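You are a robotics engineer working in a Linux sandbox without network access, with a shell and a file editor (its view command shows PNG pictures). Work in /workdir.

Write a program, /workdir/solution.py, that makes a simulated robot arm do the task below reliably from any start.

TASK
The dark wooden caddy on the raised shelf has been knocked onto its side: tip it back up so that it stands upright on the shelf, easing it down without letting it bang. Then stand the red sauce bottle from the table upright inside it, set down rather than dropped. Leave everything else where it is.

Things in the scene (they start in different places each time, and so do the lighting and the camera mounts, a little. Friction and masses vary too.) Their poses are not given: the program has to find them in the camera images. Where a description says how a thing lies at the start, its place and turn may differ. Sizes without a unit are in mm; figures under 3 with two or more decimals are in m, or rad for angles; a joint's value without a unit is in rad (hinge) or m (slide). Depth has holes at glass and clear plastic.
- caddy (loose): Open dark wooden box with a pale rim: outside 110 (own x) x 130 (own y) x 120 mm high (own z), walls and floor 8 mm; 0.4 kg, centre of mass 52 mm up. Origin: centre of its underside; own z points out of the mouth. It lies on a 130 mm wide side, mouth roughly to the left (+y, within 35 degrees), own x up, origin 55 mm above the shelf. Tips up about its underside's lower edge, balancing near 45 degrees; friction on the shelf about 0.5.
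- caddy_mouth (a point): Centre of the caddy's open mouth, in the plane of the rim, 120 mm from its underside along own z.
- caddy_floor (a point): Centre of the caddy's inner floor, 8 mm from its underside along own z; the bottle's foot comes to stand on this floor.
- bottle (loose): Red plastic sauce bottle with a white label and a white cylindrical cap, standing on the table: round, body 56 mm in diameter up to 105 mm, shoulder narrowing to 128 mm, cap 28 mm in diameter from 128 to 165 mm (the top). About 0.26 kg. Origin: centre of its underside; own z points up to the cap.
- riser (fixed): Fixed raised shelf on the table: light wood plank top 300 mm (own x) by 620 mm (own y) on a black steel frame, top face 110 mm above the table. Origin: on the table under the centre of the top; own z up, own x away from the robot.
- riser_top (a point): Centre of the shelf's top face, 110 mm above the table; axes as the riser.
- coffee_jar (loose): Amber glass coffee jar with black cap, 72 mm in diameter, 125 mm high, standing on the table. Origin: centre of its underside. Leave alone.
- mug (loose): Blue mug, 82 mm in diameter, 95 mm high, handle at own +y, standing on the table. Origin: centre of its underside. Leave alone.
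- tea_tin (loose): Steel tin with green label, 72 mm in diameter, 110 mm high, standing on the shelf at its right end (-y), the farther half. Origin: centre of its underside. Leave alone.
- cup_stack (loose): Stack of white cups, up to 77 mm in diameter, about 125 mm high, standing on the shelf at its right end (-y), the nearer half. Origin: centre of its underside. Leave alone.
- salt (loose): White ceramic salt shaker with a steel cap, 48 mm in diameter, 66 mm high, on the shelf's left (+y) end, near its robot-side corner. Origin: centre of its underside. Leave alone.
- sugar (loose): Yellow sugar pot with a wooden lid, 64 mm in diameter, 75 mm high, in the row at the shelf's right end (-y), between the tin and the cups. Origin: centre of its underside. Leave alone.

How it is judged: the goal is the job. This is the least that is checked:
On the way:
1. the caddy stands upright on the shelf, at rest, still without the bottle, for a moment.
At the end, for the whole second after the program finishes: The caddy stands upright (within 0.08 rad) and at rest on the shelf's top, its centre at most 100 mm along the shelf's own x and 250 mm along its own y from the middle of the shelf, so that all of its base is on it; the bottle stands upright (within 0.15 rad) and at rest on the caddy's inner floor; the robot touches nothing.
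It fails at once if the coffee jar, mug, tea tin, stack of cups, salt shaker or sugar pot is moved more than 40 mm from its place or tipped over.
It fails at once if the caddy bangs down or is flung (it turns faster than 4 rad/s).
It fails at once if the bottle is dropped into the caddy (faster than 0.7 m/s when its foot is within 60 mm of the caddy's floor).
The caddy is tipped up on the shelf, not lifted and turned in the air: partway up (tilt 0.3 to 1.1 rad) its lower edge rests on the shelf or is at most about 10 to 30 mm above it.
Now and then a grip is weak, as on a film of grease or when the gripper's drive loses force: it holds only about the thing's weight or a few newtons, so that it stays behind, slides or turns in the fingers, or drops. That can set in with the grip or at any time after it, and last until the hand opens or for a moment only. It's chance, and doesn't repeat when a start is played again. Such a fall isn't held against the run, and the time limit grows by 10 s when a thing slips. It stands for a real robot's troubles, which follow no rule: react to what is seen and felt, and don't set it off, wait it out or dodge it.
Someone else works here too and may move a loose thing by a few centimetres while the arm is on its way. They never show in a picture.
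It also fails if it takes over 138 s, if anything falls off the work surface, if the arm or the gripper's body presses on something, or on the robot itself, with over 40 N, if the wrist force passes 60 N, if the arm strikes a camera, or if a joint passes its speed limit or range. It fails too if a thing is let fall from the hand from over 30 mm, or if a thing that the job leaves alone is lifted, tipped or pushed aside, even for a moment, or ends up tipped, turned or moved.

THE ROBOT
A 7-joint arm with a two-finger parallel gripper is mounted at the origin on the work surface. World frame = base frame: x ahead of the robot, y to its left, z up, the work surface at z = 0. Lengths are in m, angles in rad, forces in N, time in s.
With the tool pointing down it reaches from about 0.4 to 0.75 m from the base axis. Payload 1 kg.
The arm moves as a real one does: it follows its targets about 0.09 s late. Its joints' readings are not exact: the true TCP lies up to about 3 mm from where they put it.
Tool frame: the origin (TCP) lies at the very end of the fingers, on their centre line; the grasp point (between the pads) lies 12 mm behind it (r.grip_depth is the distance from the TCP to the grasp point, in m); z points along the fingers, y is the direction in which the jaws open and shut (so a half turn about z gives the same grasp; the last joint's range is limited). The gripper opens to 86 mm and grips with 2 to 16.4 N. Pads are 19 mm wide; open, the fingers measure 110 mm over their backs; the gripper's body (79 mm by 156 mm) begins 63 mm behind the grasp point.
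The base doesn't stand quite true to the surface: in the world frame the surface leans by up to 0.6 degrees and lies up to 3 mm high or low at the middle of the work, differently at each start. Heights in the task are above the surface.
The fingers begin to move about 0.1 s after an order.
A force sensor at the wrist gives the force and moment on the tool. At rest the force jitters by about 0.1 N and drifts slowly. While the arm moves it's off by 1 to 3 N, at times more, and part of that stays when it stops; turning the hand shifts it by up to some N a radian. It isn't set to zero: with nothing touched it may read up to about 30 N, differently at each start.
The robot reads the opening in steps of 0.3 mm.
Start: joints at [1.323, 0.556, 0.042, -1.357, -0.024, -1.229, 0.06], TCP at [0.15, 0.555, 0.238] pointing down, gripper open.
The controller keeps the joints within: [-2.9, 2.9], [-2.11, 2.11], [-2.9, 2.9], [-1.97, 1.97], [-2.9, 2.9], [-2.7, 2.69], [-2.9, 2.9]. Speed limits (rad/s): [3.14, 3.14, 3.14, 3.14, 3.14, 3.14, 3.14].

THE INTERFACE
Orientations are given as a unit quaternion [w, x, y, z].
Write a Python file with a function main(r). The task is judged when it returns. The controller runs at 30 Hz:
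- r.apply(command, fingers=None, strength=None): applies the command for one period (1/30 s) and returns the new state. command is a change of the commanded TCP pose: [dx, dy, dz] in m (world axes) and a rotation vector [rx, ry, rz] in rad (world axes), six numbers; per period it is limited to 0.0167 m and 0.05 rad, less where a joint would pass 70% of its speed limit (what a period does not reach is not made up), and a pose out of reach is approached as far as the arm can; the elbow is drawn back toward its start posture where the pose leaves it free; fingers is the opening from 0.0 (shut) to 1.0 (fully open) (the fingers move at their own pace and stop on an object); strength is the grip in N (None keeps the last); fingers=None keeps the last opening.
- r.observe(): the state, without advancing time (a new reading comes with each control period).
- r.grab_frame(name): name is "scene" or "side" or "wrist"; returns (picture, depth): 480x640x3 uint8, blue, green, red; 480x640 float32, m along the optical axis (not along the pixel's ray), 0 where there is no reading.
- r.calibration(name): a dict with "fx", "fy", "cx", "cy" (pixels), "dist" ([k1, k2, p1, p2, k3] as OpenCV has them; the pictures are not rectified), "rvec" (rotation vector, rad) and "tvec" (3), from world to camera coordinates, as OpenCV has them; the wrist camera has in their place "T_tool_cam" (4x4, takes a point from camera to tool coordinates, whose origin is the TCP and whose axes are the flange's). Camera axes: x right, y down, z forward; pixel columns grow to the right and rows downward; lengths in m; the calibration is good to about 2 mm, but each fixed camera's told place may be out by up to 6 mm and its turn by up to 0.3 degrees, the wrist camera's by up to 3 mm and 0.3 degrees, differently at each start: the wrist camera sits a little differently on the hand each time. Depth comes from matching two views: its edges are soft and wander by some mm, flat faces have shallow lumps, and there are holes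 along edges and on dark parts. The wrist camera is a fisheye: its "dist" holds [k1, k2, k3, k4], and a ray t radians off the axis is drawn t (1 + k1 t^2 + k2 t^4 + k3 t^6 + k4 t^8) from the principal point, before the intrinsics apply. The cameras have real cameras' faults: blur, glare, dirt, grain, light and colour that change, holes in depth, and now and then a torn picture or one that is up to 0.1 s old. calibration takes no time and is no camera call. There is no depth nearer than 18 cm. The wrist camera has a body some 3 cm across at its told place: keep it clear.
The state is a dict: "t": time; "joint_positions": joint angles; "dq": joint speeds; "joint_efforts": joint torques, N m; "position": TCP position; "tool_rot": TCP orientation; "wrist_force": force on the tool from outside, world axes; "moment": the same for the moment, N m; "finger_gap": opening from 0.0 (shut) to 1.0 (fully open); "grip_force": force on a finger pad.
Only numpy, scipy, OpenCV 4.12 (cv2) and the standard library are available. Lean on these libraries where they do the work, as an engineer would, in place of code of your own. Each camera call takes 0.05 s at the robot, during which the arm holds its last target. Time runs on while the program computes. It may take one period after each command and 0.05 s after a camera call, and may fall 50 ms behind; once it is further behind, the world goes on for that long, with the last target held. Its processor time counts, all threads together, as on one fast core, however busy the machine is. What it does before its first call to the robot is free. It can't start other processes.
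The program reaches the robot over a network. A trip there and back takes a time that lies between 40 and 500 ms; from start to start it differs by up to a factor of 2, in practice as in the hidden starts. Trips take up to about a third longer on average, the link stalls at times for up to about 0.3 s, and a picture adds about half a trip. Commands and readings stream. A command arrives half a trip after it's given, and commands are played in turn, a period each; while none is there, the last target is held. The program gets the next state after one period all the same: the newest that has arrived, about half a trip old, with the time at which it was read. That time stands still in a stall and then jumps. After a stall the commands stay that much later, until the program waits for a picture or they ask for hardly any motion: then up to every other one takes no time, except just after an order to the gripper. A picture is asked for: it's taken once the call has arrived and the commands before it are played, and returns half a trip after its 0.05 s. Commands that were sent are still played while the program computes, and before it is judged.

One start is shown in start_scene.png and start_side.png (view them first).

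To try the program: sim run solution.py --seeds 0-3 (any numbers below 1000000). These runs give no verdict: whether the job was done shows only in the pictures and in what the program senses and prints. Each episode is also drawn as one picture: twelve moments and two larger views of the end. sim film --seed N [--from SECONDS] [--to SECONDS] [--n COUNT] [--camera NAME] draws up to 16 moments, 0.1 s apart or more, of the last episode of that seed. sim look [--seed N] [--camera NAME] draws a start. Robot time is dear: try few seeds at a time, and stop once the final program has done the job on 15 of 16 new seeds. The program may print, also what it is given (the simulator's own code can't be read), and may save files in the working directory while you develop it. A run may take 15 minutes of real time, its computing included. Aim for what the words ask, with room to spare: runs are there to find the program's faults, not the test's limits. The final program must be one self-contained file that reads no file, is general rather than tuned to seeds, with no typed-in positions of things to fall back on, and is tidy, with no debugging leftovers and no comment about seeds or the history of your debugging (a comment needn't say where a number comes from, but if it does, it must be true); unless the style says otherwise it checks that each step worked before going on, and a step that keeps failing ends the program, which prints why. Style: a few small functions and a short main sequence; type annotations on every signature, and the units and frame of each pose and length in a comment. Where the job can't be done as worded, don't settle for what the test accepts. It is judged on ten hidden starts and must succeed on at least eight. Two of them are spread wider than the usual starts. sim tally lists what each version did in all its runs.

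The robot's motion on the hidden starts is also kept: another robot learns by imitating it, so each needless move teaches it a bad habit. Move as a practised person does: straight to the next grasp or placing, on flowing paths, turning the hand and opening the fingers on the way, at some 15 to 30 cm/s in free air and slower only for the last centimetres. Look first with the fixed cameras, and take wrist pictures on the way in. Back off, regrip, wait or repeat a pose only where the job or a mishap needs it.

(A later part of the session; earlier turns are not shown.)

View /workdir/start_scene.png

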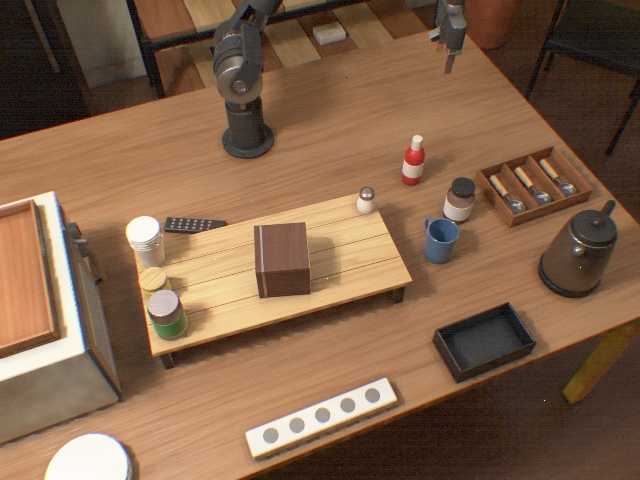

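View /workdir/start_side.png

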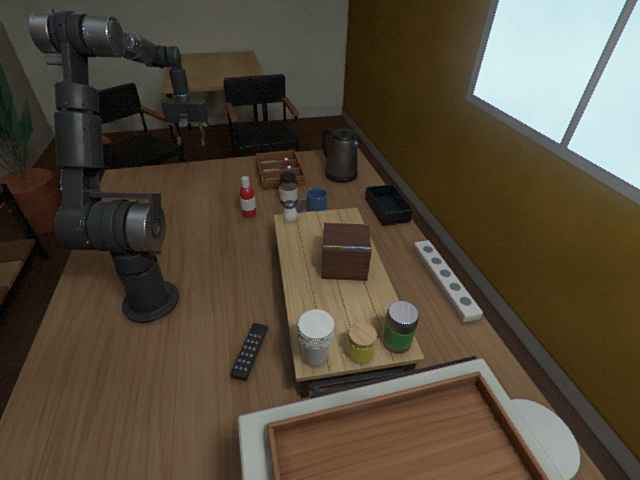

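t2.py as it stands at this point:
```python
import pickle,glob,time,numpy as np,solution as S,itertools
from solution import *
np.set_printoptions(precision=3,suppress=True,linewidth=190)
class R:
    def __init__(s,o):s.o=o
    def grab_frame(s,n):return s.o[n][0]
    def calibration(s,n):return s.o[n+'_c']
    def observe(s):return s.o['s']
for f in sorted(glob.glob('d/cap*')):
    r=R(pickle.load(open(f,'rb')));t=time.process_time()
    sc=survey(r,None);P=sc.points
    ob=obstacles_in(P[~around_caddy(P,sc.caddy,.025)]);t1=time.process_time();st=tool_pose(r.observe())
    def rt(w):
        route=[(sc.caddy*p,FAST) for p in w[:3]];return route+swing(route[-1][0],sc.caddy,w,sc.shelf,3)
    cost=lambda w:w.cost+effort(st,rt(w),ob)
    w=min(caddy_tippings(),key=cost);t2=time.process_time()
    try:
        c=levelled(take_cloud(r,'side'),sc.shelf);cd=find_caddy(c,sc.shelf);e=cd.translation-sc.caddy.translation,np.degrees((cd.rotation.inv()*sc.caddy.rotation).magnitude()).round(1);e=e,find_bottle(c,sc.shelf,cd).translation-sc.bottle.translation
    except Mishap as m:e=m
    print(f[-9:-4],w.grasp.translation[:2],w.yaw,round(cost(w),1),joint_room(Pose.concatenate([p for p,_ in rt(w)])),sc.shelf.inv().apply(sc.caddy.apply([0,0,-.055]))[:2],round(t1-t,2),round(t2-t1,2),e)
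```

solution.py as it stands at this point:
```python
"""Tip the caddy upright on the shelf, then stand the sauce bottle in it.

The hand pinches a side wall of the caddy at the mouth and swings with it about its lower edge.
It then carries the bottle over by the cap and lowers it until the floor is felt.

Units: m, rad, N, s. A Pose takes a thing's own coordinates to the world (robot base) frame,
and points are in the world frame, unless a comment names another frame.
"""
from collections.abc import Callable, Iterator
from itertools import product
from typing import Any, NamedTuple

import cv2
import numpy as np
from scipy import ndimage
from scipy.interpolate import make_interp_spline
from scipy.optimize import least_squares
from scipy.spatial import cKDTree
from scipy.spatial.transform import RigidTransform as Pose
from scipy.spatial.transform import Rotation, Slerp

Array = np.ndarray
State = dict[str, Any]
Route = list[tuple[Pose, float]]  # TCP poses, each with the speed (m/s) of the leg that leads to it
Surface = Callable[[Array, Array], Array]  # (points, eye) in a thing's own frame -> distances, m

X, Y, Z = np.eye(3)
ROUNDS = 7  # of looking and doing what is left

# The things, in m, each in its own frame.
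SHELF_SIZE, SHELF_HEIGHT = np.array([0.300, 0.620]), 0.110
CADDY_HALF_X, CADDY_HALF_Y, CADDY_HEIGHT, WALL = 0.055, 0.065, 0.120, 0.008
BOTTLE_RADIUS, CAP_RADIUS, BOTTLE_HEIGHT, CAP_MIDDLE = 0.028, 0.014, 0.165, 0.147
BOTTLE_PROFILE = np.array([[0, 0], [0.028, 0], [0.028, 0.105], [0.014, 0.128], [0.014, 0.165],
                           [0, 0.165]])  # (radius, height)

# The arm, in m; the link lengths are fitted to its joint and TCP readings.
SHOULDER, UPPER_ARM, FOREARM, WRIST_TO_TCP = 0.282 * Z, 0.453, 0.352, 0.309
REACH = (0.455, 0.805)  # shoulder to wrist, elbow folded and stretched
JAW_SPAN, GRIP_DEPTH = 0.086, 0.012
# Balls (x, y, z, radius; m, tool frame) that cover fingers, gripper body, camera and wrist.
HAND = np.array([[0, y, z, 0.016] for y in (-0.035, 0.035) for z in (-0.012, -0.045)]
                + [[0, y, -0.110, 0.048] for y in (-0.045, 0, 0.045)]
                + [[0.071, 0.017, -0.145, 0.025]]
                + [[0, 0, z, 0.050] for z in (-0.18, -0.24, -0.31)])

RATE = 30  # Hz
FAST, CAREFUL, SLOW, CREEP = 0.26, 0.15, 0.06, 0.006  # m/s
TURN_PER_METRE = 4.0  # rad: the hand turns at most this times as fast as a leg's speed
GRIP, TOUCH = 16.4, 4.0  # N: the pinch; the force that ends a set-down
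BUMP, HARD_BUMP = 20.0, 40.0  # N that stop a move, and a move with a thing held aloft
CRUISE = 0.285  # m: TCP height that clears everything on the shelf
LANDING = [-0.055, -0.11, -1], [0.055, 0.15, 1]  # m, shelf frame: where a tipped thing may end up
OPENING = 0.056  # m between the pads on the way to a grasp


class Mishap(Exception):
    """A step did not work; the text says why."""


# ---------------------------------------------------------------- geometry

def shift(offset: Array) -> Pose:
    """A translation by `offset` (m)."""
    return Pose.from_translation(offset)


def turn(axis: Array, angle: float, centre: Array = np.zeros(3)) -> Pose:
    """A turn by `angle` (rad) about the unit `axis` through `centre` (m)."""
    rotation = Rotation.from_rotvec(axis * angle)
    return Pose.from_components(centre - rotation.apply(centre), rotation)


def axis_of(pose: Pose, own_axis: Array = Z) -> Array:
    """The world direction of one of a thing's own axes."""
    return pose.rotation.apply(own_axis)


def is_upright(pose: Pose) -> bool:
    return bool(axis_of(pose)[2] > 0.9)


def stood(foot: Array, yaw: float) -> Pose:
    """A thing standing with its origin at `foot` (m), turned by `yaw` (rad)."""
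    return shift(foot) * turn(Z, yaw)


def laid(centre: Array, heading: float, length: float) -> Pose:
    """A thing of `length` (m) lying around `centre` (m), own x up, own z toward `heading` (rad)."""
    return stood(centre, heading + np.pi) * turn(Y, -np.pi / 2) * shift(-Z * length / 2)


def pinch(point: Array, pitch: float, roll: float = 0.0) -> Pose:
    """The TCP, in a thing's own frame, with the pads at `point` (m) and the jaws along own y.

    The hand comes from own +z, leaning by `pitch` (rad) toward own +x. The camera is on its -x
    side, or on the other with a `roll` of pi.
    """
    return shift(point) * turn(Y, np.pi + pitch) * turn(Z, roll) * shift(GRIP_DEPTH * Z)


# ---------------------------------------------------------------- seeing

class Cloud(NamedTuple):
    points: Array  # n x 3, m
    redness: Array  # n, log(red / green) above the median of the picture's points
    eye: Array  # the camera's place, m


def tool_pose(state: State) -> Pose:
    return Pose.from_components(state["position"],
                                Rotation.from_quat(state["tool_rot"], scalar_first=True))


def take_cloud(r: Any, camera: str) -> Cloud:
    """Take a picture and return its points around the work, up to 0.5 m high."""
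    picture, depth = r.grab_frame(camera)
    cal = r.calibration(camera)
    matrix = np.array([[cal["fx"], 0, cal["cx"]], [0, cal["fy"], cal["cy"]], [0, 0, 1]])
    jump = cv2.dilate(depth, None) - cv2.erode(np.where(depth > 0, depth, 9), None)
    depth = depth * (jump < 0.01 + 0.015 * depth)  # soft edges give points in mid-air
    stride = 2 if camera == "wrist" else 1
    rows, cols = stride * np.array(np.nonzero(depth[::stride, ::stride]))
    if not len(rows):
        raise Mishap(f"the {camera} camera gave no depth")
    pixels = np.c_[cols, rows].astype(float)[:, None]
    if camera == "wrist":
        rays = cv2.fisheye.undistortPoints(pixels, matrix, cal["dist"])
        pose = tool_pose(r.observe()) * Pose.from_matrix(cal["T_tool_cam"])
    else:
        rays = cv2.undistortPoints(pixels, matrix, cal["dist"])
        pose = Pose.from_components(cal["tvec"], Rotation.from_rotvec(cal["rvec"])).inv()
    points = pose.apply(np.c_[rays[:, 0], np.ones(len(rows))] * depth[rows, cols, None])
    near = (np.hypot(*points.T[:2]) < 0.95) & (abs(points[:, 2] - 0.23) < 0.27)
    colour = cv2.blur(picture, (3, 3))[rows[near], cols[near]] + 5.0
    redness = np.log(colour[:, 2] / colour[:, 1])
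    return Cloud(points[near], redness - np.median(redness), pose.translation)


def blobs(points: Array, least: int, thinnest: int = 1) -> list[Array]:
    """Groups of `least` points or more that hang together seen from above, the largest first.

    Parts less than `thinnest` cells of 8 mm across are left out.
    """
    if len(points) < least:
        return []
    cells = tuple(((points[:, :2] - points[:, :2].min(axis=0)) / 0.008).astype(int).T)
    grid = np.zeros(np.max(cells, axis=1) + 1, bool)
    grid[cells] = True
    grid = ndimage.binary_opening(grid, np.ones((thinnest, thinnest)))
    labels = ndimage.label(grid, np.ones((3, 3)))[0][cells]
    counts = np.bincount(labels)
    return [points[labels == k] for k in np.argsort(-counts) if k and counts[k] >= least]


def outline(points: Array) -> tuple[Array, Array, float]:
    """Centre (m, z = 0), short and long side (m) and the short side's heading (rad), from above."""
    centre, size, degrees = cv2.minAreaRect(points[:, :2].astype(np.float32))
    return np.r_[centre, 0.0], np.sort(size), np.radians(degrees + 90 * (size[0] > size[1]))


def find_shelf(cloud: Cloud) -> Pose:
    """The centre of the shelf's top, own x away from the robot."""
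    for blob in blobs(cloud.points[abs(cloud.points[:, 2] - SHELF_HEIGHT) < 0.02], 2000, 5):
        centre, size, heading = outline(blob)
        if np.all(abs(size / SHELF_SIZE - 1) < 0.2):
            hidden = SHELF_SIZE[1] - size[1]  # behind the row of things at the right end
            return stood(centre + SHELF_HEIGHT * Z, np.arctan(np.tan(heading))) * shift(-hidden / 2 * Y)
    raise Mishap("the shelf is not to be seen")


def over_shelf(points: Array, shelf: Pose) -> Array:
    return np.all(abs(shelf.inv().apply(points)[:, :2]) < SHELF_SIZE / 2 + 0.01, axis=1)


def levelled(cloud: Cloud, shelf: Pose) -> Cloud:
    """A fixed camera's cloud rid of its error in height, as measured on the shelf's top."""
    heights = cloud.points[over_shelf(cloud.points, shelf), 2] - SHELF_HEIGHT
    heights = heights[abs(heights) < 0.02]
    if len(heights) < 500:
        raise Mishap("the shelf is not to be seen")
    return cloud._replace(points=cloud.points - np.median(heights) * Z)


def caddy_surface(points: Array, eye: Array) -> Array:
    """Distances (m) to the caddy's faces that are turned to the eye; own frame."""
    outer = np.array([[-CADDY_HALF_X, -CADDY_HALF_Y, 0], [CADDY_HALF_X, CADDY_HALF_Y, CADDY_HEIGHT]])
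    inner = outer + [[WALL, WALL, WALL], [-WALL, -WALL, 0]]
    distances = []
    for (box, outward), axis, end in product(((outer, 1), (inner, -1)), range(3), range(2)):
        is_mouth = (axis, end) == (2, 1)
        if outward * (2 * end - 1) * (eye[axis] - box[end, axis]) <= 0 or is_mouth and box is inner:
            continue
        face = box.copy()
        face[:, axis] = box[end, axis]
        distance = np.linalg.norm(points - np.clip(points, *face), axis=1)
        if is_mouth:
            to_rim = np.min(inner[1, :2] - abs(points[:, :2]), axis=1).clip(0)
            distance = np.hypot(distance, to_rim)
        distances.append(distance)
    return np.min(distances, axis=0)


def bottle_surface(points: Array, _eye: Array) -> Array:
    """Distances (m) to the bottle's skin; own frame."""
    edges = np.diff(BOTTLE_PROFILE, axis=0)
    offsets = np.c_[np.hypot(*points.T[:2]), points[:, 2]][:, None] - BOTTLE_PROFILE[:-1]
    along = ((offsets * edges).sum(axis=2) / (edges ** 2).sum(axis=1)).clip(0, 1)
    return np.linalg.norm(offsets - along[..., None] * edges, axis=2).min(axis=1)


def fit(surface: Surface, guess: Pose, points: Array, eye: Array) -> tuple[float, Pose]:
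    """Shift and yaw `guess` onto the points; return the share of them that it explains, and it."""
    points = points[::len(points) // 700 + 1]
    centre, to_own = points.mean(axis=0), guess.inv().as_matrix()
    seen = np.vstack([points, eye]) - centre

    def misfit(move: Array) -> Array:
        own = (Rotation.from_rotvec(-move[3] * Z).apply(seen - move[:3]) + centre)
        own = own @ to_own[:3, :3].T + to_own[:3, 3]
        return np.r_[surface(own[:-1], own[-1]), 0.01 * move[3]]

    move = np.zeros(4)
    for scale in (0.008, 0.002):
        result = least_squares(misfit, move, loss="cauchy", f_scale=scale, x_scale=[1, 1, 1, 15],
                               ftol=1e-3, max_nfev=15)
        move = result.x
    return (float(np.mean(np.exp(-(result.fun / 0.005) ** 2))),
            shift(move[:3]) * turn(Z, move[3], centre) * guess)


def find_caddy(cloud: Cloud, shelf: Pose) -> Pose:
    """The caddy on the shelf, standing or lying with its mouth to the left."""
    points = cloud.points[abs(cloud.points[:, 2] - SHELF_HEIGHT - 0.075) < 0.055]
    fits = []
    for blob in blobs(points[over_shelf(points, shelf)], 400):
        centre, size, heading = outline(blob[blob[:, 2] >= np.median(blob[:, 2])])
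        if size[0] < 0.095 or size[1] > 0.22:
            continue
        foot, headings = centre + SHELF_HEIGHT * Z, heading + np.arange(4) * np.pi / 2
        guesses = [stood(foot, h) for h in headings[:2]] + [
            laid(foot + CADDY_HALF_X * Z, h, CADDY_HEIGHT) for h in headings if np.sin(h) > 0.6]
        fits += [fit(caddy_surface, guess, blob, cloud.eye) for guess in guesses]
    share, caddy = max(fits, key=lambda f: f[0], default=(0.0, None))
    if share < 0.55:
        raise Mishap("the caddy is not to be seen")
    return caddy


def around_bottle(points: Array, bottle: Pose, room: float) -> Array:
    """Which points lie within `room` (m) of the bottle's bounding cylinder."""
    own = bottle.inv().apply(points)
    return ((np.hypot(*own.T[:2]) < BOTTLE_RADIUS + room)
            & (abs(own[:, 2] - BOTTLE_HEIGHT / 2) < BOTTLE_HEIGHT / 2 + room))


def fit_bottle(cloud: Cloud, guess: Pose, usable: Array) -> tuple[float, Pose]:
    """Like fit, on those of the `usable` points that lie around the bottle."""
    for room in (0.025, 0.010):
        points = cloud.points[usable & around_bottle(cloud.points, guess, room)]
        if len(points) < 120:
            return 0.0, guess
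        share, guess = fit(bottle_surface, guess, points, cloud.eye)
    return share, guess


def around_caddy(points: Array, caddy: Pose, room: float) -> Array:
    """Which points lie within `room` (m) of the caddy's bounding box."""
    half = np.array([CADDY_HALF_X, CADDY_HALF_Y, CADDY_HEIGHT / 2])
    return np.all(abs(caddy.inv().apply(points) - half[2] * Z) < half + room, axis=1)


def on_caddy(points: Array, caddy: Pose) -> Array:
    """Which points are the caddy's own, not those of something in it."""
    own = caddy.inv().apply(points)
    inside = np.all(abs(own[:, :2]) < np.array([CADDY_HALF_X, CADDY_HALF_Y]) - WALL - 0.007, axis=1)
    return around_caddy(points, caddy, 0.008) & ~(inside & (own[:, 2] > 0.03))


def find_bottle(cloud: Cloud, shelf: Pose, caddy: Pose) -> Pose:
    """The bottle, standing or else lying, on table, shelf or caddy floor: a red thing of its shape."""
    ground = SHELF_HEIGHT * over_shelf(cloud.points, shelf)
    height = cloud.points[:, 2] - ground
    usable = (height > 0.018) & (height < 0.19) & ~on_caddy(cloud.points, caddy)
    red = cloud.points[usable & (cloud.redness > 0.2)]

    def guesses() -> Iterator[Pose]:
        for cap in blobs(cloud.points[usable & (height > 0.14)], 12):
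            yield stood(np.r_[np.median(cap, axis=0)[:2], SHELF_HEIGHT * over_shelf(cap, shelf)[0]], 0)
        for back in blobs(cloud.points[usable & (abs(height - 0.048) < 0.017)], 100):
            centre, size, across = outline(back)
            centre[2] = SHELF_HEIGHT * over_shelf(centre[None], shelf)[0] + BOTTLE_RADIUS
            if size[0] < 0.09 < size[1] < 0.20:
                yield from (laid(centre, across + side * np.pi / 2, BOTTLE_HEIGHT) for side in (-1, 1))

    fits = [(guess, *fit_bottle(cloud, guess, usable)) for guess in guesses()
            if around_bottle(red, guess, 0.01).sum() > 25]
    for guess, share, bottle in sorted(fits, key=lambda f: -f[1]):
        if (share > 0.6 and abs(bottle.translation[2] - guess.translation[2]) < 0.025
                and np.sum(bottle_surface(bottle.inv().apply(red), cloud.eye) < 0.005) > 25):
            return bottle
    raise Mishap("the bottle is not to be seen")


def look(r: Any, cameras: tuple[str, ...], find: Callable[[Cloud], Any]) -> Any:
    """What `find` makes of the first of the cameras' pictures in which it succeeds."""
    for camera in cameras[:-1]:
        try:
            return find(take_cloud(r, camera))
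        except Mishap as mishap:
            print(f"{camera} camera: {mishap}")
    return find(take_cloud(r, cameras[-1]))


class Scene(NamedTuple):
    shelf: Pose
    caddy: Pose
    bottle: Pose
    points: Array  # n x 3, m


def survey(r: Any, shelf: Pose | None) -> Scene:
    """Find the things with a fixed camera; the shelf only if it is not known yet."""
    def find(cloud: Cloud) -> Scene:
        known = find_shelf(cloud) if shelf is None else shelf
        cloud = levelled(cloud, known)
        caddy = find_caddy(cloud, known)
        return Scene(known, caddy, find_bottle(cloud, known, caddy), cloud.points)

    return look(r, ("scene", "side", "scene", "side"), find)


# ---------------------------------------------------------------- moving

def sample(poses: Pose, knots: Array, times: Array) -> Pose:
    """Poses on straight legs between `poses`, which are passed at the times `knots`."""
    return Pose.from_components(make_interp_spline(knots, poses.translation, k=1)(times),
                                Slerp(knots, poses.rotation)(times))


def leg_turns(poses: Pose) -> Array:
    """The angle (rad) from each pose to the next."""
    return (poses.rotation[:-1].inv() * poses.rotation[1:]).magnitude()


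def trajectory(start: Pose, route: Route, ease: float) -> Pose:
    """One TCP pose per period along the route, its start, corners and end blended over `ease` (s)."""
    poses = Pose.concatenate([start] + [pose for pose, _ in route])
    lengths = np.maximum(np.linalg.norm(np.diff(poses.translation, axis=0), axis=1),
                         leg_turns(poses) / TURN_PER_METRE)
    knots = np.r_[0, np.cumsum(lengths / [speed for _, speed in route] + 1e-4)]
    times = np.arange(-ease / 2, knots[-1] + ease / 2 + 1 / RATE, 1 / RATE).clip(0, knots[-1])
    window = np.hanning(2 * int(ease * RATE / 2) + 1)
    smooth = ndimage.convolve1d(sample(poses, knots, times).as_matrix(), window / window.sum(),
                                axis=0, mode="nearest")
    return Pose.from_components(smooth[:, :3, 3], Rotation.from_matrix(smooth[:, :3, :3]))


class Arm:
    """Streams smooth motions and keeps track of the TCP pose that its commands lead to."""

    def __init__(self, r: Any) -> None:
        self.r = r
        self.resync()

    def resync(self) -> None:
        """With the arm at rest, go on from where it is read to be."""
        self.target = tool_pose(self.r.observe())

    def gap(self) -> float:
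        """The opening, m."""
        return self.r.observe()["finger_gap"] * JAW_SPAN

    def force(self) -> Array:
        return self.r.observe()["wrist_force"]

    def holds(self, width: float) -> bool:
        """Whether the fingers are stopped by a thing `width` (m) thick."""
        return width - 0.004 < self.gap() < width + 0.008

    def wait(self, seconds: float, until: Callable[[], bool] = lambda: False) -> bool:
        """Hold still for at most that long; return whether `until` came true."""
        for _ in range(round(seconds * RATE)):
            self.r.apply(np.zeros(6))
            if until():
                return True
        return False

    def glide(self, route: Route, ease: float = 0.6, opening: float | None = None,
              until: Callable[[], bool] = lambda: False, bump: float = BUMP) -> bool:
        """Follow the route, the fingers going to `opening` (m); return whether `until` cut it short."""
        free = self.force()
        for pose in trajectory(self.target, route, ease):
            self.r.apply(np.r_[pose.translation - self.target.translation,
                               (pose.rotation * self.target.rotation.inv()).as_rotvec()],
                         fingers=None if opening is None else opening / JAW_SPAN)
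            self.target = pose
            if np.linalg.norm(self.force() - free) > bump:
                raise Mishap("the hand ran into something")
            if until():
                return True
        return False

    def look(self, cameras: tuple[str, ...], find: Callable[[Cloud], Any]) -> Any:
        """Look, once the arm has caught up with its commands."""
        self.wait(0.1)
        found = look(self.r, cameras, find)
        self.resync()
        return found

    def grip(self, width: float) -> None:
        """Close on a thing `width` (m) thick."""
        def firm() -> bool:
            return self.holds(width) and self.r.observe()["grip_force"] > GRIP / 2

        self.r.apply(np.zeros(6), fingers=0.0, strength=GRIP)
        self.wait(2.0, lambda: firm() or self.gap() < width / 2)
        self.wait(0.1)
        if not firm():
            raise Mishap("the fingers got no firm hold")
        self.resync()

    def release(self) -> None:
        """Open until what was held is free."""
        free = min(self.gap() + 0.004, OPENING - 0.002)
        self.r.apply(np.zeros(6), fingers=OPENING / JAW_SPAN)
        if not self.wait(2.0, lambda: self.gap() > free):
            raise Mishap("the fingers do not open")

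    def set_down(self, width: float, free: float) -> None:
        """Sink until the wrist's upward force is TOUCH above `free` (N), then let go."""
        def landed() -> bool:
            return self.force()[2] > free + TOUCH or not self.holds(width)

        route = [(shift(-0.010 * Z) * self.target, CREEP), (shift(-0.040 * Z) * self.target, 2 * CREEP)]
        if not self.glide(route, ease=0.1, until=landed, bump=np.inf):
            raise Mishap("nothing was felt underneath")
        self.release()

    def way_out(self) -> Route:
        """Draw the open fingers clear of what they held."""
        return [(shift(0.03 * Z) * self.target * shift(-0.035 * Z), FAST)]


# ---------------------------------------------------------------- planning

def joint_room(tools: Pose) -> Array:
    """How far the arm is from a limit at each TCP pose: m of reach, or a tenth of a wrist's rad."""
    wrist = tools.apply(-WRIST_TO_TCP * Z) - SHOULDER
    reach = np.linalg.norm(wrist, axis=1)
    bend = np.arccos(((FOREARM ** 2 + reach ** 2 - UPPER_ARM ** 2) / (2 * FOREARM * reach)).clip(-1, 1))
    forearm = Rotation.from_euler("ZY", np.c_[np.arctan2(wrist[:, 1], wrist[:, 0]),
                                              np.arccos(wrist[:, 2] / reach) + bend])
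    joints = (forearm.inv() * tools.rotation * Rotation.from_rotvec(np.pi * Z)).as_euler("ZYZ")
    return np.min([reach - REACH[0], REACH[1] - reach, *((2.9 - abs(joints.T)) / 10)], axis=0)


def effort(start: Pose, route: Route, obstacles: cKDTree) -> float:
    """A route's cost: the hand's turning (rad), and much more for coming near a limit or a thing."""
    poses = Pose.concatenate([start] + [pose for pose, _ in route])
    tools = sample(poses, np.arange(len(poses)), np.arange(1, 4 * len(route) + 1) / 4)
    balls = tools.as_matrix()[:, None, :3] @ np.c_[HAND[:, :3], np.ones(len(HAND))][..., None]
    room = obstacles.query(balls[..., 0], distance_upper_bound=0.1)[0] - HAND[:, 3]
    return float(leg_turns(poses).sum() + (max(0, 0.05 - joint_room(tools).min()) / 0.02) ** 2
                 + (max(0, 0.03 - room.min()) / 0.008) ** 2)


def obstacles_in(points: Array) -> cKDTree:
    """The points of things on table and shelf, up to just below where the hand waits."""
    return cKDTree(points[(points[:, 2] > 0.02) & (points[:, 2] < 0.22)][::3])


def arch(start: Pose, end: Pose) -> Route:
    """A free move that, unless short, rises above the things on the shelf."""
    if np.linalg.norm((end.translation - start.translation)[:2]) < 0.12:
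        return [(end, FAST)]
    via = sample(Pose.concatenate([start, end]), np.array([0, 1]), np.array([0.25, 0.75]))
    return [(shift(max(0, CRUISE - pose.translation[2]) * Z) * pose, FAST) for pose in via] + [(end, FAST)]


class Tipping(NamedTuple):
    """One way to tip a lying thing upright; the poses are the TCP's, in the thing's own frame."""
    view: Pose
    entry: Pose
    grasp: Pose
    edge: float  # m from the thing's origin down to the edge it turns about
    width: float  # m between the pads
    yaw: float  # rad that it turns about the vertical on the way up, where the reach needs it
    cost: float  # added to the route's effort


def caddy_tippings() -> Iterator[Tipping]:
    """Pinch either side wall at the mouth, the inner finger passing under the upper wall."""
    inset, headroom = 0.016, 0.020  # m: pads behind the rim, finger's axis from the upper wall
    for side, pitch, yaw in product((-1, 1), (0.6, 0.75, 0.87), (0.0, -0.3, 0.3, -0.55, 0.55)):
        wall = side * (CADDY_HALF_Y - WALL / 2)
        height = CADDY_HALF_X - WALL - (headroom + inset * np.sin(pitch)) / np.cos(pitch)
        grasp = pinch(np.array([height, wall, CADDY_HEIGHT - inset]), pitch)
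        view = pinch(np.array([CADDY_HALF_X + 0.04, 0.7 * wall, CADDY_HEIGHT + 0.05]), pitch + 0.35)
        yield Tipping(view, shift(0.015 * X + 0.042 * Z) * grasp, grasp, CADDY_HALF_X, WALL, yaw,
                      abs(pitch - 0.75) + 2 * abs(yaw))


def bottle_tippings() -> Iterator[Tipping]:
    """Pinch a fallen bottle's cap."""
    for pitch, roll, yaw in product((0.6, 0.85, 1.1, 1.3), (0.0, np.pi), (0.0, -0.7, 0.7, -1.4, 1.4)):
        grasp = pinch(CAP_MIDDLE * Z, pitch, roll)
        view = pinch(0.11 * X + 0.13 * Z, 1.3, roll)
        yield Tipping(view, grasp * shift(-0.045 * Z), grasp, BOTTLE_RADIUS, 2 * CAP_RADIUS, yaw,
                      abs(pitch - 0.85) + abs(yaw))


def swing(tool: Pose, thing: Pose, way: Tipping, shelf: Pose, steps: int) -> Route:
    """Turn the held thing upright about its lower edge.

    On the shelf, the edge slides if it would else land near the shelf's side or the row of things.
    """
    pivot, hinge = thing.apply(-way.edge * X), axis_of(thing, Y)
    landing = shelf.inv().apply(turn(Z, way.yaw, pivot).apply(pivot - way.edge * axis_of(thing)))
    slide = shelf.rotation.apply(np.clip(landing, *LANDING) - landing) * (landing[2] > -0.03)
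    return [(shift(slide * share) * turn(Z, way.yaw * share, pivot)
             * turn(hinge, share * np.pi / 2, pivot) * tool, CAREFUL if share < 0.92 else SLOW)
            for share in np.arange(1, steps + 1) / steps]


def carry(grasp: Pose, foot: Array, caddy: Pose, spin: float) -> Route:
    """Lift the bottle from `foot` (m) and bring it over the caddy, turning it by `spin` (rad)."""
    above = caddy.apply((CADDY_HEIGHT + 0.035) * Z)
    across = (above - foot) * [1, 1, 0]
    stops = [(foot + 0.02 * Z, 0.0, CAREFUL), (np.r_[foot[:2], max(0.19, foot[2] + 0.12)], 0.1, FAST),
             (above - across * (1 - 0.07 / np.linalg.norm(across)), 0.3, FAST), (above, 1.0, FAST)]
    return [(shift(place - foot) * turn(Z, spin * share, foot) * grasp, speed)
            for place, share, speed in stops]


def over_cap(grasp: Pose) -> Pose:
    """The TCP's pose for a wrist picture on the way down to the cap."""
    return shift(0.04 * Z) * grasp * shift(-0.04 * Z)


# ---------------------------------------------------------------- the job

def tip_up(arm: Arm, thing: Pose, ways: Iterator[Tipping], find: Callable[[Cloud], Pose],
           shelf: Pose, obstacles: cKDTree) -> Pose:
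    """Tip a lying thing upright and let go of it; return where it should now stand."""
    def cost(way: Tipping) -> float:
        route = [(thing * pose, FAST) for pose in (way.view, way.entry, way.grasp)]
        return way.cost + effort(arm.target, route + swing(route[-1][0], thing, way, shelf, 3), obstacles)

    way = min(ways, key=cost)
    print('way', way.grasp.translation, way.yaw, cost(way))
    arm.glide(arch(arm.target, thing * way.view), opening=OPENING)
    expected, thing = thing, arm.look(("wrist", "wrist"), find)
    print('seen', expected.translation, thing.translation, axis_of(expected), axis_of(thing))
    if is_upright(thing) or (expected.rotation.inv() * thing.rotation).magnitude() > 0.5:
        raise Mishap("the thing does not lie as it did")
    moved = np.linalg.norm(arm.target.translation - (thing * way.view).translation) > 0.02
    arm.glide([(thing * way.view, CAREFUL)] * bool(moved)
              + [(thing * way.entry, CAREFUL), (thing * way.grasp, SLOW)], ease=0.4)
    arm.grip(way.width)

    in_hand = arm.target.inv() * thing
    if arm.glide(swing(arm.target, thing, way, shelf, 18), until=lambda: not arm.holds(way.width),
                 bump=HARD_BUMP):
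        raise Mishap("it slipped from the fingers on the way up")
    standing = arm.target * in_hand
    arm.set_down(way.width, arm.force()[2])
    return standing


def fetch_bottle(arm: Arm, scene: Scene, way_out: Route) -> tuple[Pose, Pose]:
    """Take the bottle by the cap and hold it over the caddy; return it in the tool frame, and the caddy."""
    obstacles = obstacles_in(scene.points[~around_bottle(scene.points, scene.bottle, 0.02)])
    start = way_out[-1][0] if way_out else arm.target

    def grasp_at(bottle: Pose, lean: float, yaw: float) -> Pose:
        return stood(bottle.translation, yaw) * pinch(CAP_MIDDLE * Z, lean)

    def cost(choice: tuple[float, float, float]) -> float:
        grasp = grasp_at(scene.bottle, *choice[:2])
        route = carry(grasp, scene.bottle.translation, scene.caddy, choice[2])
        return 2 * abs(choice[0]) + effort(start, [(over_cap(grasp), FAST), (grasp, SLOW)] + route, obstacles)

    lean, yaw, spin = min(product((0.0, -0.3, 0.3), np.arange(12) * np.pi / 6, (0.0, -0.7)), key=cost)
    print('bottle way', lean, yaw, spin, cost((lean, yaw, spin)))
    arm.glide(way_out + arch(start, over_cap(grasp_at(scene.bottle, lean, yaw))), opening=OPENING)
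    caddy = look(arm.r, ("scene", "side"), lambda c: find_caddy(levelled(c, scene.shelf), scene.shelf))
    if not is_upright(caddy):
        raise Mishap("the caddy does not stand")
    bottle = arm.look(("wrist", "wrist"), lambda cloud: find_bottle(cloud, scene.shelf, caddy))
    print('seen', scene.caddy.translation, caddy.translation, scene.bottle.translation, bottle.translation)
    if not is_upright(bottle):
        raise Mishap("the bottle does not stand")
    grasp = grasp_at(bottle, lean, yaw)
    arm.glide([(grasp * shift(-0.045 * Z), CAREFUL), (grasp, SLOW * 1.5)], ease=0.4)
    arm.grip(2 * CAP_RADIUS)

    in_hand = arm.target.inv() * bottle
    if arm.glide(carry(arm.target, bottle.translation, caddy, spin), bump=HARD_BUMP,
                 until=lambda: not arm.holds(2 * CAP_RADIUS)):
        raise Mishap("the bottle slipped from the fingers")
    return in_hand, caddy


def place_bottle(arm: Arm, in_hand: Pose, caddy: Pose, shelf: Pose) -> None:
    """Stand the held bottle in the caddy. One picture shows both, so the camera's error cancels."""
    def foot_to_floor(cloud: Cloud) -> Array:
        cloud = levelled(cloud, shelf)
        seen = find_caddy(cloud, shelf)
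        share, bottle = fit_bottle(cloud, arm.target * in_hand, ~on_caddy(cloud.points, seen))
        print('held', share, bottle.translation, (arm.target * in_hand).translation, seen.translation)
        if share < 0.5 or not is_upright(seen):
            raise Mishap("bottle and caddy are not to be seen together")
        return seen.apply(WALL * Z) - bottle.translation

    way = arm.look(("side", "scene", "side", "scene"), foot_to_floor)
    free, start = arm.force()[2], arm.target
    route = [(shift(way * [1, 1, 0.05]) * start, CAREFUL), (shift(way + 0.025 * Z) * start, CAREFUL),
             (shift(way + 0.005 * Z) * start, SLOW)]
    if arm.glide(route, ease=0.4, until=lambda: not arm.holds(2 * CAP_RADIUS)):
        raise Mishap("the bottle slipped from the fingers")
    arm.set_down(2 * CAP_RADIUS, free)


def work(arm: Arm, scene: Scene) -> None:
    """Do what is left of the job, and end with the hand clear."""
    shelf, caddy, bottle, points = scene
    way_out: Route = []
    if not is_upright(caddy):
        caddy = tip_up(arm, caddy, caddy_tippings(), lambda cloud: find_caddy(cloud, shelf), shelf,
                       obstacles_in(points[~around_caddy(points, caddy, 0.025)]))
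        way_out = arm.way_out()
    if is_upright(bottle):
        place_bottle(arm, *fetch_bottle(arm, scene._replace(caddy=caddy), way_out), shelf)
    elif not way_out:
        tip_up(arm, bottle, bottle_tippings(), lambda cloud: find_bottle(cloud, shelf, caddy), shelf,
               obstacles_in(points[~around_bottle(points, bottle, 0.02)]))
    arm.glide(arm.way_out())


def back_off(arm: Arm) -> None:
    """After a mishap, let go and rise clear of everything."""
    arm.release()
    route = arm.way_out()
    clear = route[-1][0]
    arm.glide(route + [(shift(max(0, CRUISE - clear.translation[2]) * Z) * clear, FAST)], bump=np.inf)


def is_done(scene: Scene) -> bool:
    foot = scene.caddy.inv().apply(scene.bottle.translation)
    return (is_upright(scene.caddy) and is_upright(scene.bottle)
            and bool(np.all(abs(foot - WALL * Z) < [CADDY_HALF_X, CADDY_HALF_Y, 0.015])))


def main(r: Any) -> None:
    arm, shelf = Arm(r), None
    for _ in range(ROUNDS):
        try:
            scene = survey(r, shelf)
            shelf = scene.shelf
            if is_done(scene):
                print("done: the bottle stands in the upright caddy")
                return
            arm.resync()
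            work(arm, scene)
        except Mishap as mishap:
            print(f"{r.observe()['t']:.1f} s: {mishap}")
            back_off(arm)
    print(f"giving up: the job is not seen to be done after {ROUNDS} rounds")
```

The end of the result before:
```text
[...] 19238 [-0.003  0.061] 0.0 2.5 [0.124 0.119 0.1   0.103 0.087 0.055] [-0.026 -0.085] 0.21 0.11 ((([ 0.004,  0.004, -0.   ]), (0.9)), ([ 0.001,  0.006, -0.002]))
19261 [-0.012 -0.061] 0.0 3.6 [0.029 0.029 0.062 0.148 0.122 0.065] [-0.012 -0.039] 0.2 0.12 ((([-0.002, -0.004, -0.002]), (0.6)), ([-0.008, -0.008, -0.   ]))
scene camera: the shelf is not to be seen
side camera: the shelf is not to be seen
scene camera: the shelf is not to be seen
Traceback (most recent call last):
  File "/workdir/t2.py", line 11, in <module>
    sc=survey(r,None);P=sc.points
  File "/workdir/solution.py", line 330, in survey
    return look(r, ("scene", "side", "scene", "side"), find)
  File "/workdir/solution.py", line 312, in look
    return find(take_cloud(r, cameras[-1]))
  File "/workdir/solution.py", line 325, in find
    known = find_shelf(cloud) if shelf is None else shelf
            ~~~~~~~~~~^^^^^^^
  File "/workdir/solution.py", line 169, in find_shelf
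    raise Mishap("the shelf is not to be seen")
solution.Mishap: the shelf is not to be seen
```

```bash
cd /workdir; cat > t3.py <<'E'
import pickle,numpy as np,glob
from solution import *
np.set_printoptions(precision=3,suppress=True,linewidth=190)
class R:
    def __init__(s,o):s.o=o
    def grab_frame(s,n):return s.o[n][0]
    def calibration(s,n):return s.o[n+'_c']
ims=[]
for f in sorted(glob.glob('d/cap*')):
  for n in('scene','side'):
    c=take_cloud(R(pickle.load(open(f,'rb'))),n)
    p=c.points[abs(c.points[:, 2] - SHELF_HEIGHT) < 0.02];B=blobs(p, 2000, 5)
    try:find_shelf(c)
    except Mishap:
        print(f,n,[outline(b)[1] for b in B])
        im=np.zeros((300,480,3),'u1')
        for q,col in[(p,(255,255,255))]+[(b,(0,255,0)) for b in B]:im[((.95-q[:,0])/.003).astype(int).clip(0,299),((.7-q[:,1])/.003).astype(int).clip(0,479)]=col
        ims.append(im)
while len(ims)%3:ims.append(im*0)
cv2.imwrite('v.png',np.vstack([np.hstack(ims[i:i+3]) for i in range(0,len(ims),3)][:5]))
E
python3 t3.py
```

View /workdir/v.png

```text
d/cap_1_22210.pkl side [array([0.298, 0.491])]
d/cap_2_22991.pkl side [array([0.3  , 0.463])]
d/cap_x_19238.pkl side [array([0.302, 0.484])]
d/cap_x_20108.pkl scene [array([0.302, 0.302]), array([0.192, 0.312])]
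d/cap_x_20108.pkl side [array([0.298, 0.466])]
d/cap_x_21067.pkl side [array([0.295, 0.47 ])]
d/cap_x_21122.pkl side [array([0.304, 0.496])]
d/cap_x_22510.pkl side [array([0.296, 0.487])]
d/cap_x_22671.pkl side [array([0.304, 0.444])]
d/cap_x_23428.pkl side [array([0.3  , 0.401])]
d/cap_x_24111.pkl side [array([0.297, 0.489])]
d/cap_x_24885.pkl side [array([0.3  , 0.488])]
d/cap_x_25305.pkl side [array([0.291, 0.465])]
d/cap_x_26251.pkl side [array([0.292, 0.479])]
d/cap_x_26901.pkl side [array([0.298, 0.491])]
```

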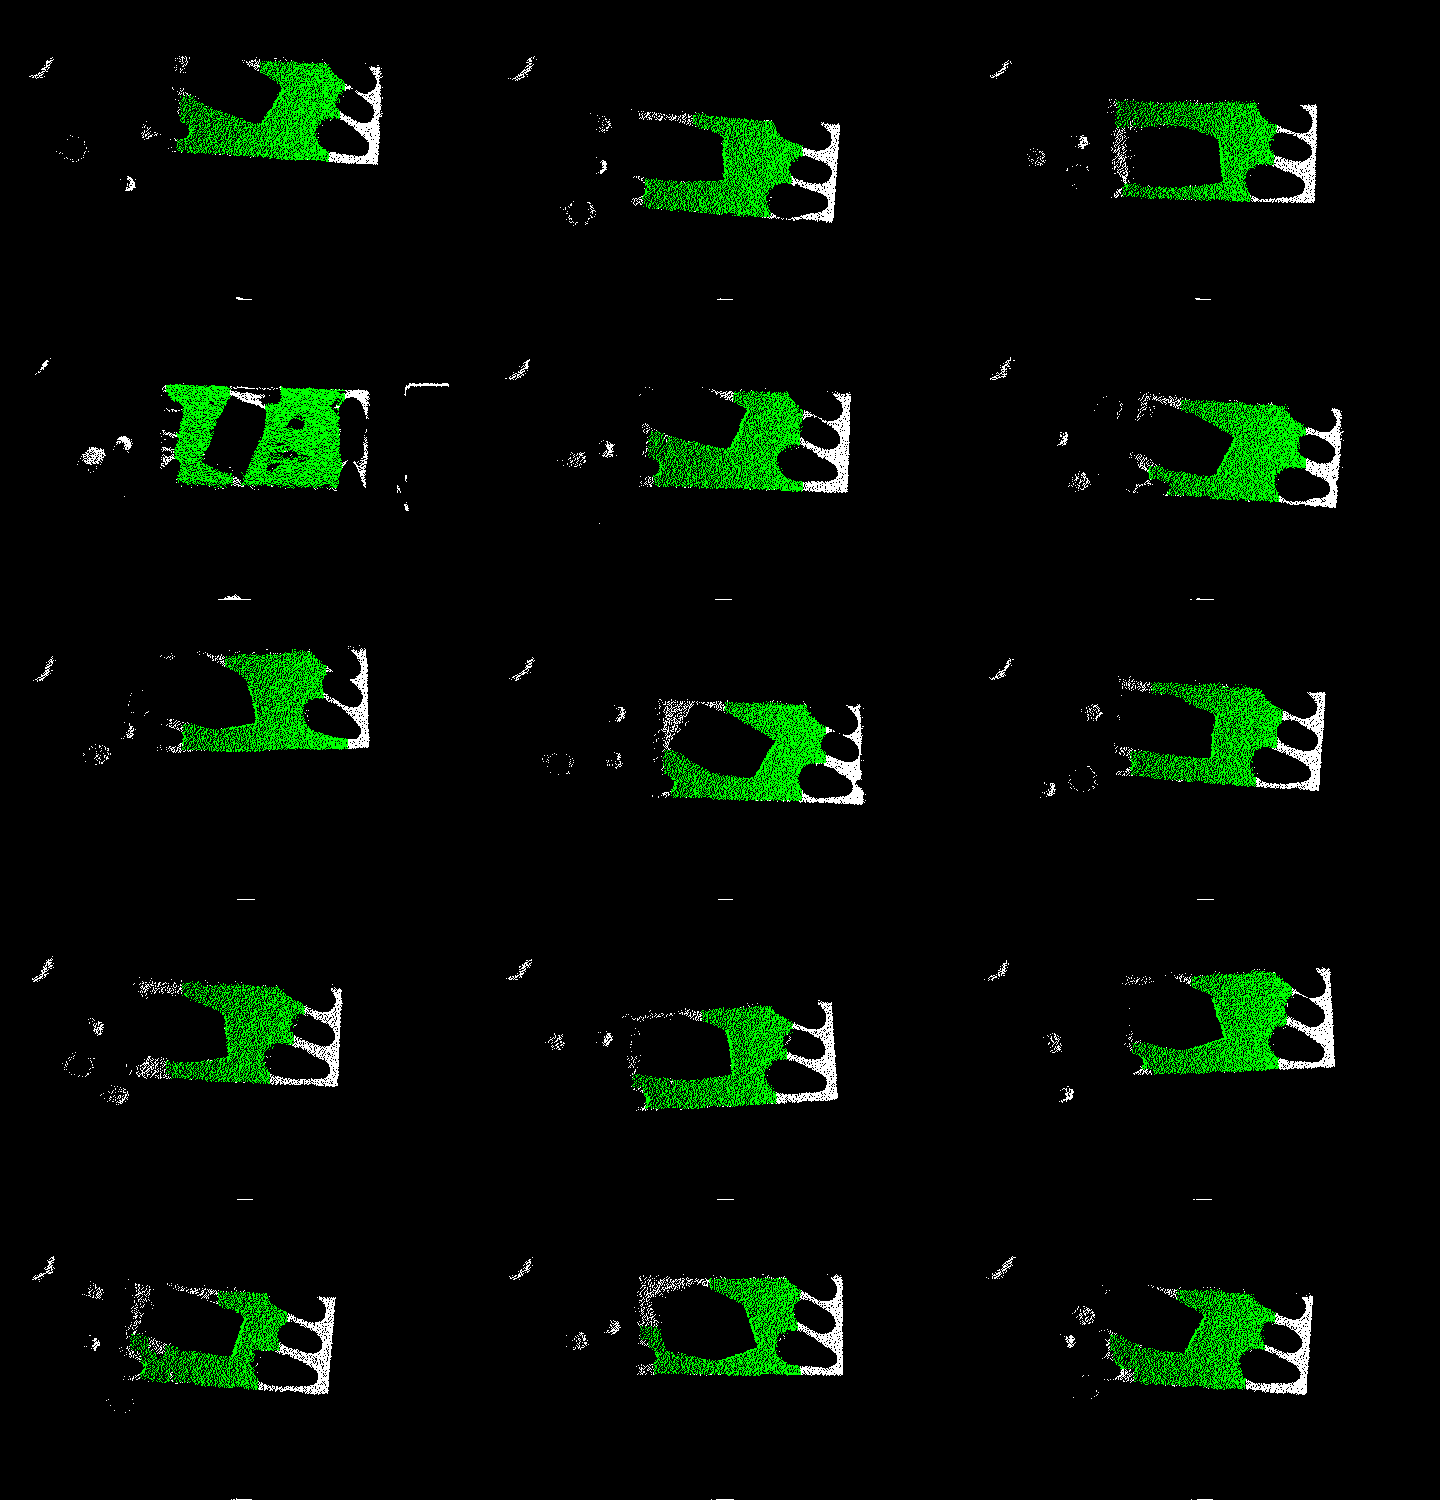

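```bash
cd /workdir; python3 - <<'E'
s=open('solution.py').read()
def rep(a,b):
    global s
    assert s.count(a)==1,a
    s=s.replace(a,b)
a=s.index('def find_shelf');b=s.index('def over_shelf')
s=s[:a]+'''def find_shelf(cloud: Cloud) -> Pose:
    """The centre of the shelf's top: the rectangle of its size most filled with points at its height."""
    points, cell = cloud.points[abs(cloud.points[:, 2] - SHELF_HEIGHT) < 0.02], 0.005
    places = []
    for heading in np.radians(np.arange(-20, 21, 1.5)):
        grid = np.zeros((round(2 / cell),) * 2, np.float32)
        grid[tuple(((turn(Z, -heading).apply(points)[:, :2] + 1) / cell).astype(int).T)] = 1
        _, filled, _, (col, row) = cv2.minMaxLoc(cv2.blur(grid, np.round(SHELF_SIZE[::-1] / cell).astype(int)))
        places.append((filled, heading, np.array([row * cell - 1, col * cell - 1, SHELF_HEIGHT])))
    filled, heading, centre = max(places, key=lambda place: place[0])
    if filled < 0.35:
        raise Mishap("the shelf is not to be seen")
    return turn(Z, heading) * shift(centre)


'''+s[b:]
rep('''least: int, thinnest: int = 1) -> list[Array]:
    """Groups of `least` points or more that hang together seen from above, the largest first.

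    Parts less than `thinnest` cells of 8 mm across are left out.
    """''','''least: int) -> list[Array]:
    """Groups of `least` points or more that hang together, seen from above."""''')
rep('''    grid = ndimage.binary_opening(grid, np.ones((thinnest, thinnest)))
''','')
rep('''    counts = np.bincount(labels)
    return [points[labels == k] for k in np.argsort(-counts) if k and counts[k] >= least]''','''    return [points[labels == k] for k in np.flatnonzero(np.bincount(labels) >= least)]''')
open('solution.py','w').write(s)
E
sed -i 's/c=levelled(take_cloud(r,.side.),sc.shelf);/c=take_cloud(r,"side");print((find_shelf(c).translation-sc.shelf.translation)[:2],end=" ");c=levelled(c,sc.shelf);/' t2.py
OMP_NUM_THREADS=1 python3 t2.py | sed 's/array//g;s/np.float64//'
```

```text
[-0.005 -0.005] 21905 [-0.003 -0.061] 0.0 2.4 [0.109 0.119 0.129 0.135 0.087 0.062] [-0.049 -0.071] 0.25 0.12 ((([ 0.005,  0.007, -0.   ]), (1.3)), ([ 0.004,  0.001, -0.002]))
[-0.001 -0.01 ] 22210 [-0.012 -0.061] 0.0 5.4 [0.016 0.017 0.049 0.134 0.137 0.068] [-0.027 -0.039] 0.25 0.11 ((([ 0.002,  0.001, -0.002]), (1.0)), ([ 0.002, -0.003,  0.006]))
[-0.005 -0.013] 22991 [-0.003  0.061] 0.0 2.5 [0.146 0.139 0.147 0.131 0.105 0.061] [ 0.016 -0.026] 0.24 0.1 ((([ 0.006, -0.006, -0.   ]), (0.5)), ([ 0.001, -0.008,  0.005]))
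[-0.005 -0.   ] 25105 [-0.003 -0.061] 0.0 2.4 [0.151 0.141 0.12  0.109 0.094 0.056] [-0.021 -0.06 ] 0.24 0.11 ((([ 0.002, -0.008, -0.001]), (0.1)), ([-0.   , -0.004, -0.002]))
[-0.004 -0.002] 19238 [-0.003  0.061] 0.0 2.5 [0.124 0.119 0.1   0.103 0.087 0.055] [-0.027 -0.087] 0.22 0.11 ((([ 0.004,  0.004, -0.   ]), (0.9)), ([ 0.001,  0.006, -0.002]))
[-0.011 -0.014] 19261 [-0.012 -0.061] 0.0 3.6 [0.029 0.029 0.062 0.148 0.122 0.065] [-0.014 -0.032] 0.24 0.11 ((([-0.003, -0.004, -0.002]), (0.6)), ([-0.008, -0.008, -0.   ]))
[-0.012 -0.004] 20108 [-0.003 -0.061] 0.0 2.4 [0.089 0.097 0.124 0.151 0.093 0.065] [ 0.    -0.039] 0.24 0.11 ((([-0.002,  0.005,  0.001]), (0.7)), ([-0.008, -0.002, -0.   ]))
[-0.02   0.001] 20584 [-0.003  0.061] 0.0 2.4 [0.103 0.084 0.116 0.159 0.094 0.065] [-0.04  -0.081] 0.22 0.11 ((([-0.01,  0.01, -0.  ]), (0.6)), ([-0.014,  0.005, -0.004]))
[-0.01  -0.005] 20618 [-0.003 -0.061] 0.0 2.4 [0.117 0.125 0.135 0.137 0.108 0.062] [ 0.009 -0.062] 0.25 0.12 ((([-0.001, -0.009, -0.001]), (0.1)), ([-0.006, -0.007, -0.001]))
[-0.    -0.005] 21067 [-0.003  0.061] 0.0 2.5 [0.09  0.071 0.102 0.16  0.122 0.07 ] [-0.05  -0.026] 0.25 0.12 ((([ 0.008,  0.005, -0.   ]), (1.0)), ([ 0.005,  0.002, -0.011]))
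[ 0.   -0.02] 21122 [-0.003  0.061] -0.3 3.4 [0.092 0.097 0.108 0.079 0.054 0.041] [ 0.006 -0.021] 0.22 0.11 ((([ 0.005, -0.008, -0.   ]), (0.3)), ([ 0.002, -0.01 ,  0.002]))
[-0.005 -0.01 ] 21841 [-0.003  0.061] 0.0 2.4 [0.121 0.106 0.129 0.156 0.115 0.066] [-0.007 -0.057] 0.24 0.12 ((([-0.003, -0.001,  0.001]), (0.3)), ([ 0.002, -0.006, -0.006]))
[-0.015 -0.004] 22349 [-0.003  0.061] 0.0 2.4 [0.146 0.141 0.149 0.159 0.102 0.067] [ 0.02  -0.053] 0.25 0.12 ((([-0.005, -0.002,  0.001]), (0.4)), ([-0.008, -0.   ,  0.002]))
[-0.005  0.005] 22510 [-0.003  0.061] 0.0 2.5 [0.098 0.082 0.11  0.161 0.128 0.071] [-0.058 -0.065] 0.28 0.12 ((([ 0.001,  0.006, -0.   ]), (0.7)), ([0.003, 0.003, 0.003]))
[-0.   -0.01] 22517 [-0.012 -0.061] 0.0 2.4 [0.053 0.06  0.09  0.158 0.125 0.066] [-0.024 -0.05 ] 0.22 0.11 ((([-0.001,  0.002,  0.001]), (0.1)), ([-0.   , -0.005, -0.001]))
[-0.01  -0.005] 22655 [-0.012 -0.061] 0.0 4.2 [0.028 0.024 0.059 0.155 0.098 0.035] [-0.058 -0.016] 0.23 0.13 ((([-0.002,  0.003, -0.001]), (0.0)), ([ 0.   , -0.003, -0.002]))
[ 0.005 -0.005] 22671 [-0.003  0.061] 0.0 2.4 [0.111 0.103 0.126 0.157 0.113 0.072] [-0.016 -0.043] 0.24 0.12 ((([ 0.007, -0.002,  0.   ]), (1.8)), ([ 0.011, -0.006,  0.004]))
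[-0.011 -0.015] 23428 [-0.003  0.061] 0.0 2.5 [0.124 0.119 0.139 0.159 0.107 0.072] [-0.01  -0.032] 0.23 0.11 ((([-0.   , -0.002,  0.001]), (0.4)), ([-0.004, -0.003, -0.002]))
[-0.015 -0.01 ] 23454 [-0.003  0.061] 0.0 2.5 [0.152 0.146 0.131 0.114 0.098 0.058] [-0.018 -0.073] 0.23 0.11 ((([-0.007, -0.003, -0.001]), (2.3)), ([-0.005, -0.008, -0.002]))
[-0.004  0.015] 23717 [-0.003 -0.061] 0.0 2.4 [0.101 0.115 0.131 0.151 0.115 0.065] [-0.017 -0.068] 0.24 0.12 ((([-0.002,  0.007, -0.   ]), (0.9)), ([ 0.003, -0.   , -0.001]))
[-0.004 -0.01 ] 24111 [-0.003  0.061] 0.0 2.5 [0.15  0.147 0.129 0.128 0.092 0.06 ] [ 0.012 -0.058] 0.24 0.11 ((([-0.002, -0.003, -0.   ]), (0.4)), ([-0.   , -0.004, -0.01 ]))
[-0.006 -0.007] 24378 [-0.003  0.061] 0.0 2.4 [0.115 0.1   0.128 0.164 0.124 0.068] [ 0.016 -0.049] 0.25 0.12 ((([-0.001, -0.   , -0.001]), (2.5)), ([ 0.003, -0.   , -0.005]))
[-0.013 -0.014] 24692 [-0.003 -0.061] 0.0 3.2 [0.139 0.09  0.079 0.113 0.074 0.056] [ 0.017 -0.096] 0.24 0.11 ((([-0.006, -0.011,  0.   ]), (0.2)), ([-0.004, -0.009, -0.007]))
[-0.01  -0.005] 24885 [-0.003  0.061] -0.3 3.3 [0.159 0.161 0.165 0.137 0.088 0.053] [ 0.02  -0.026] 0.24 0.12 ((([ 0.001, -0.001,  0.   ]), (0.3)), ([ 0.003, -0.003, -0.003]))
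[-0.012 -0.005] 25305 [-0.003 -0.061] 0.0 2.4 [0.111 0.118 0.128 0.129 0.075 0.058] [-0.004 -0.084] 0.24 0.12 ((([-0.005, -0.007, -0.001]), (4.1)), ([-0.006, -0.003,  0.003]))
[-0.01   0.006] 25468 [-0.003  0.061] -0.3 3.2 [0.159 0.162 0.153 0.137 0.096 0.058] [ 0.008 -0.087] 0.27 0.12 ((([-0.005, -0.002, -0.   ]), (0.4)), ([-0.007,  0.001, -0.003]))
[-0.01  -0.005] 26251 [-0.003  0.061] -0.3 3.3 [0.144 0.126 0.12  0.132 0.09  0.052] [ 0.008 -0.093] 0.24 0.11 ((([-0.001,  0.001, -0.   ]), (0.2)), ([-0.002, -0.002,  0.   ]))
[-0.006 -0.01 ] 26901 [-0.003 -0.061] 0.3 3.0 [0.056 0.053 0.089 0.151 0.074 0.06 ] [-0.016 -0.022] 0.23 0.12 ((([-0.002,  0.   , -0.001]), (1.1)), ([-0.006, -0.005, -0.003]))
```

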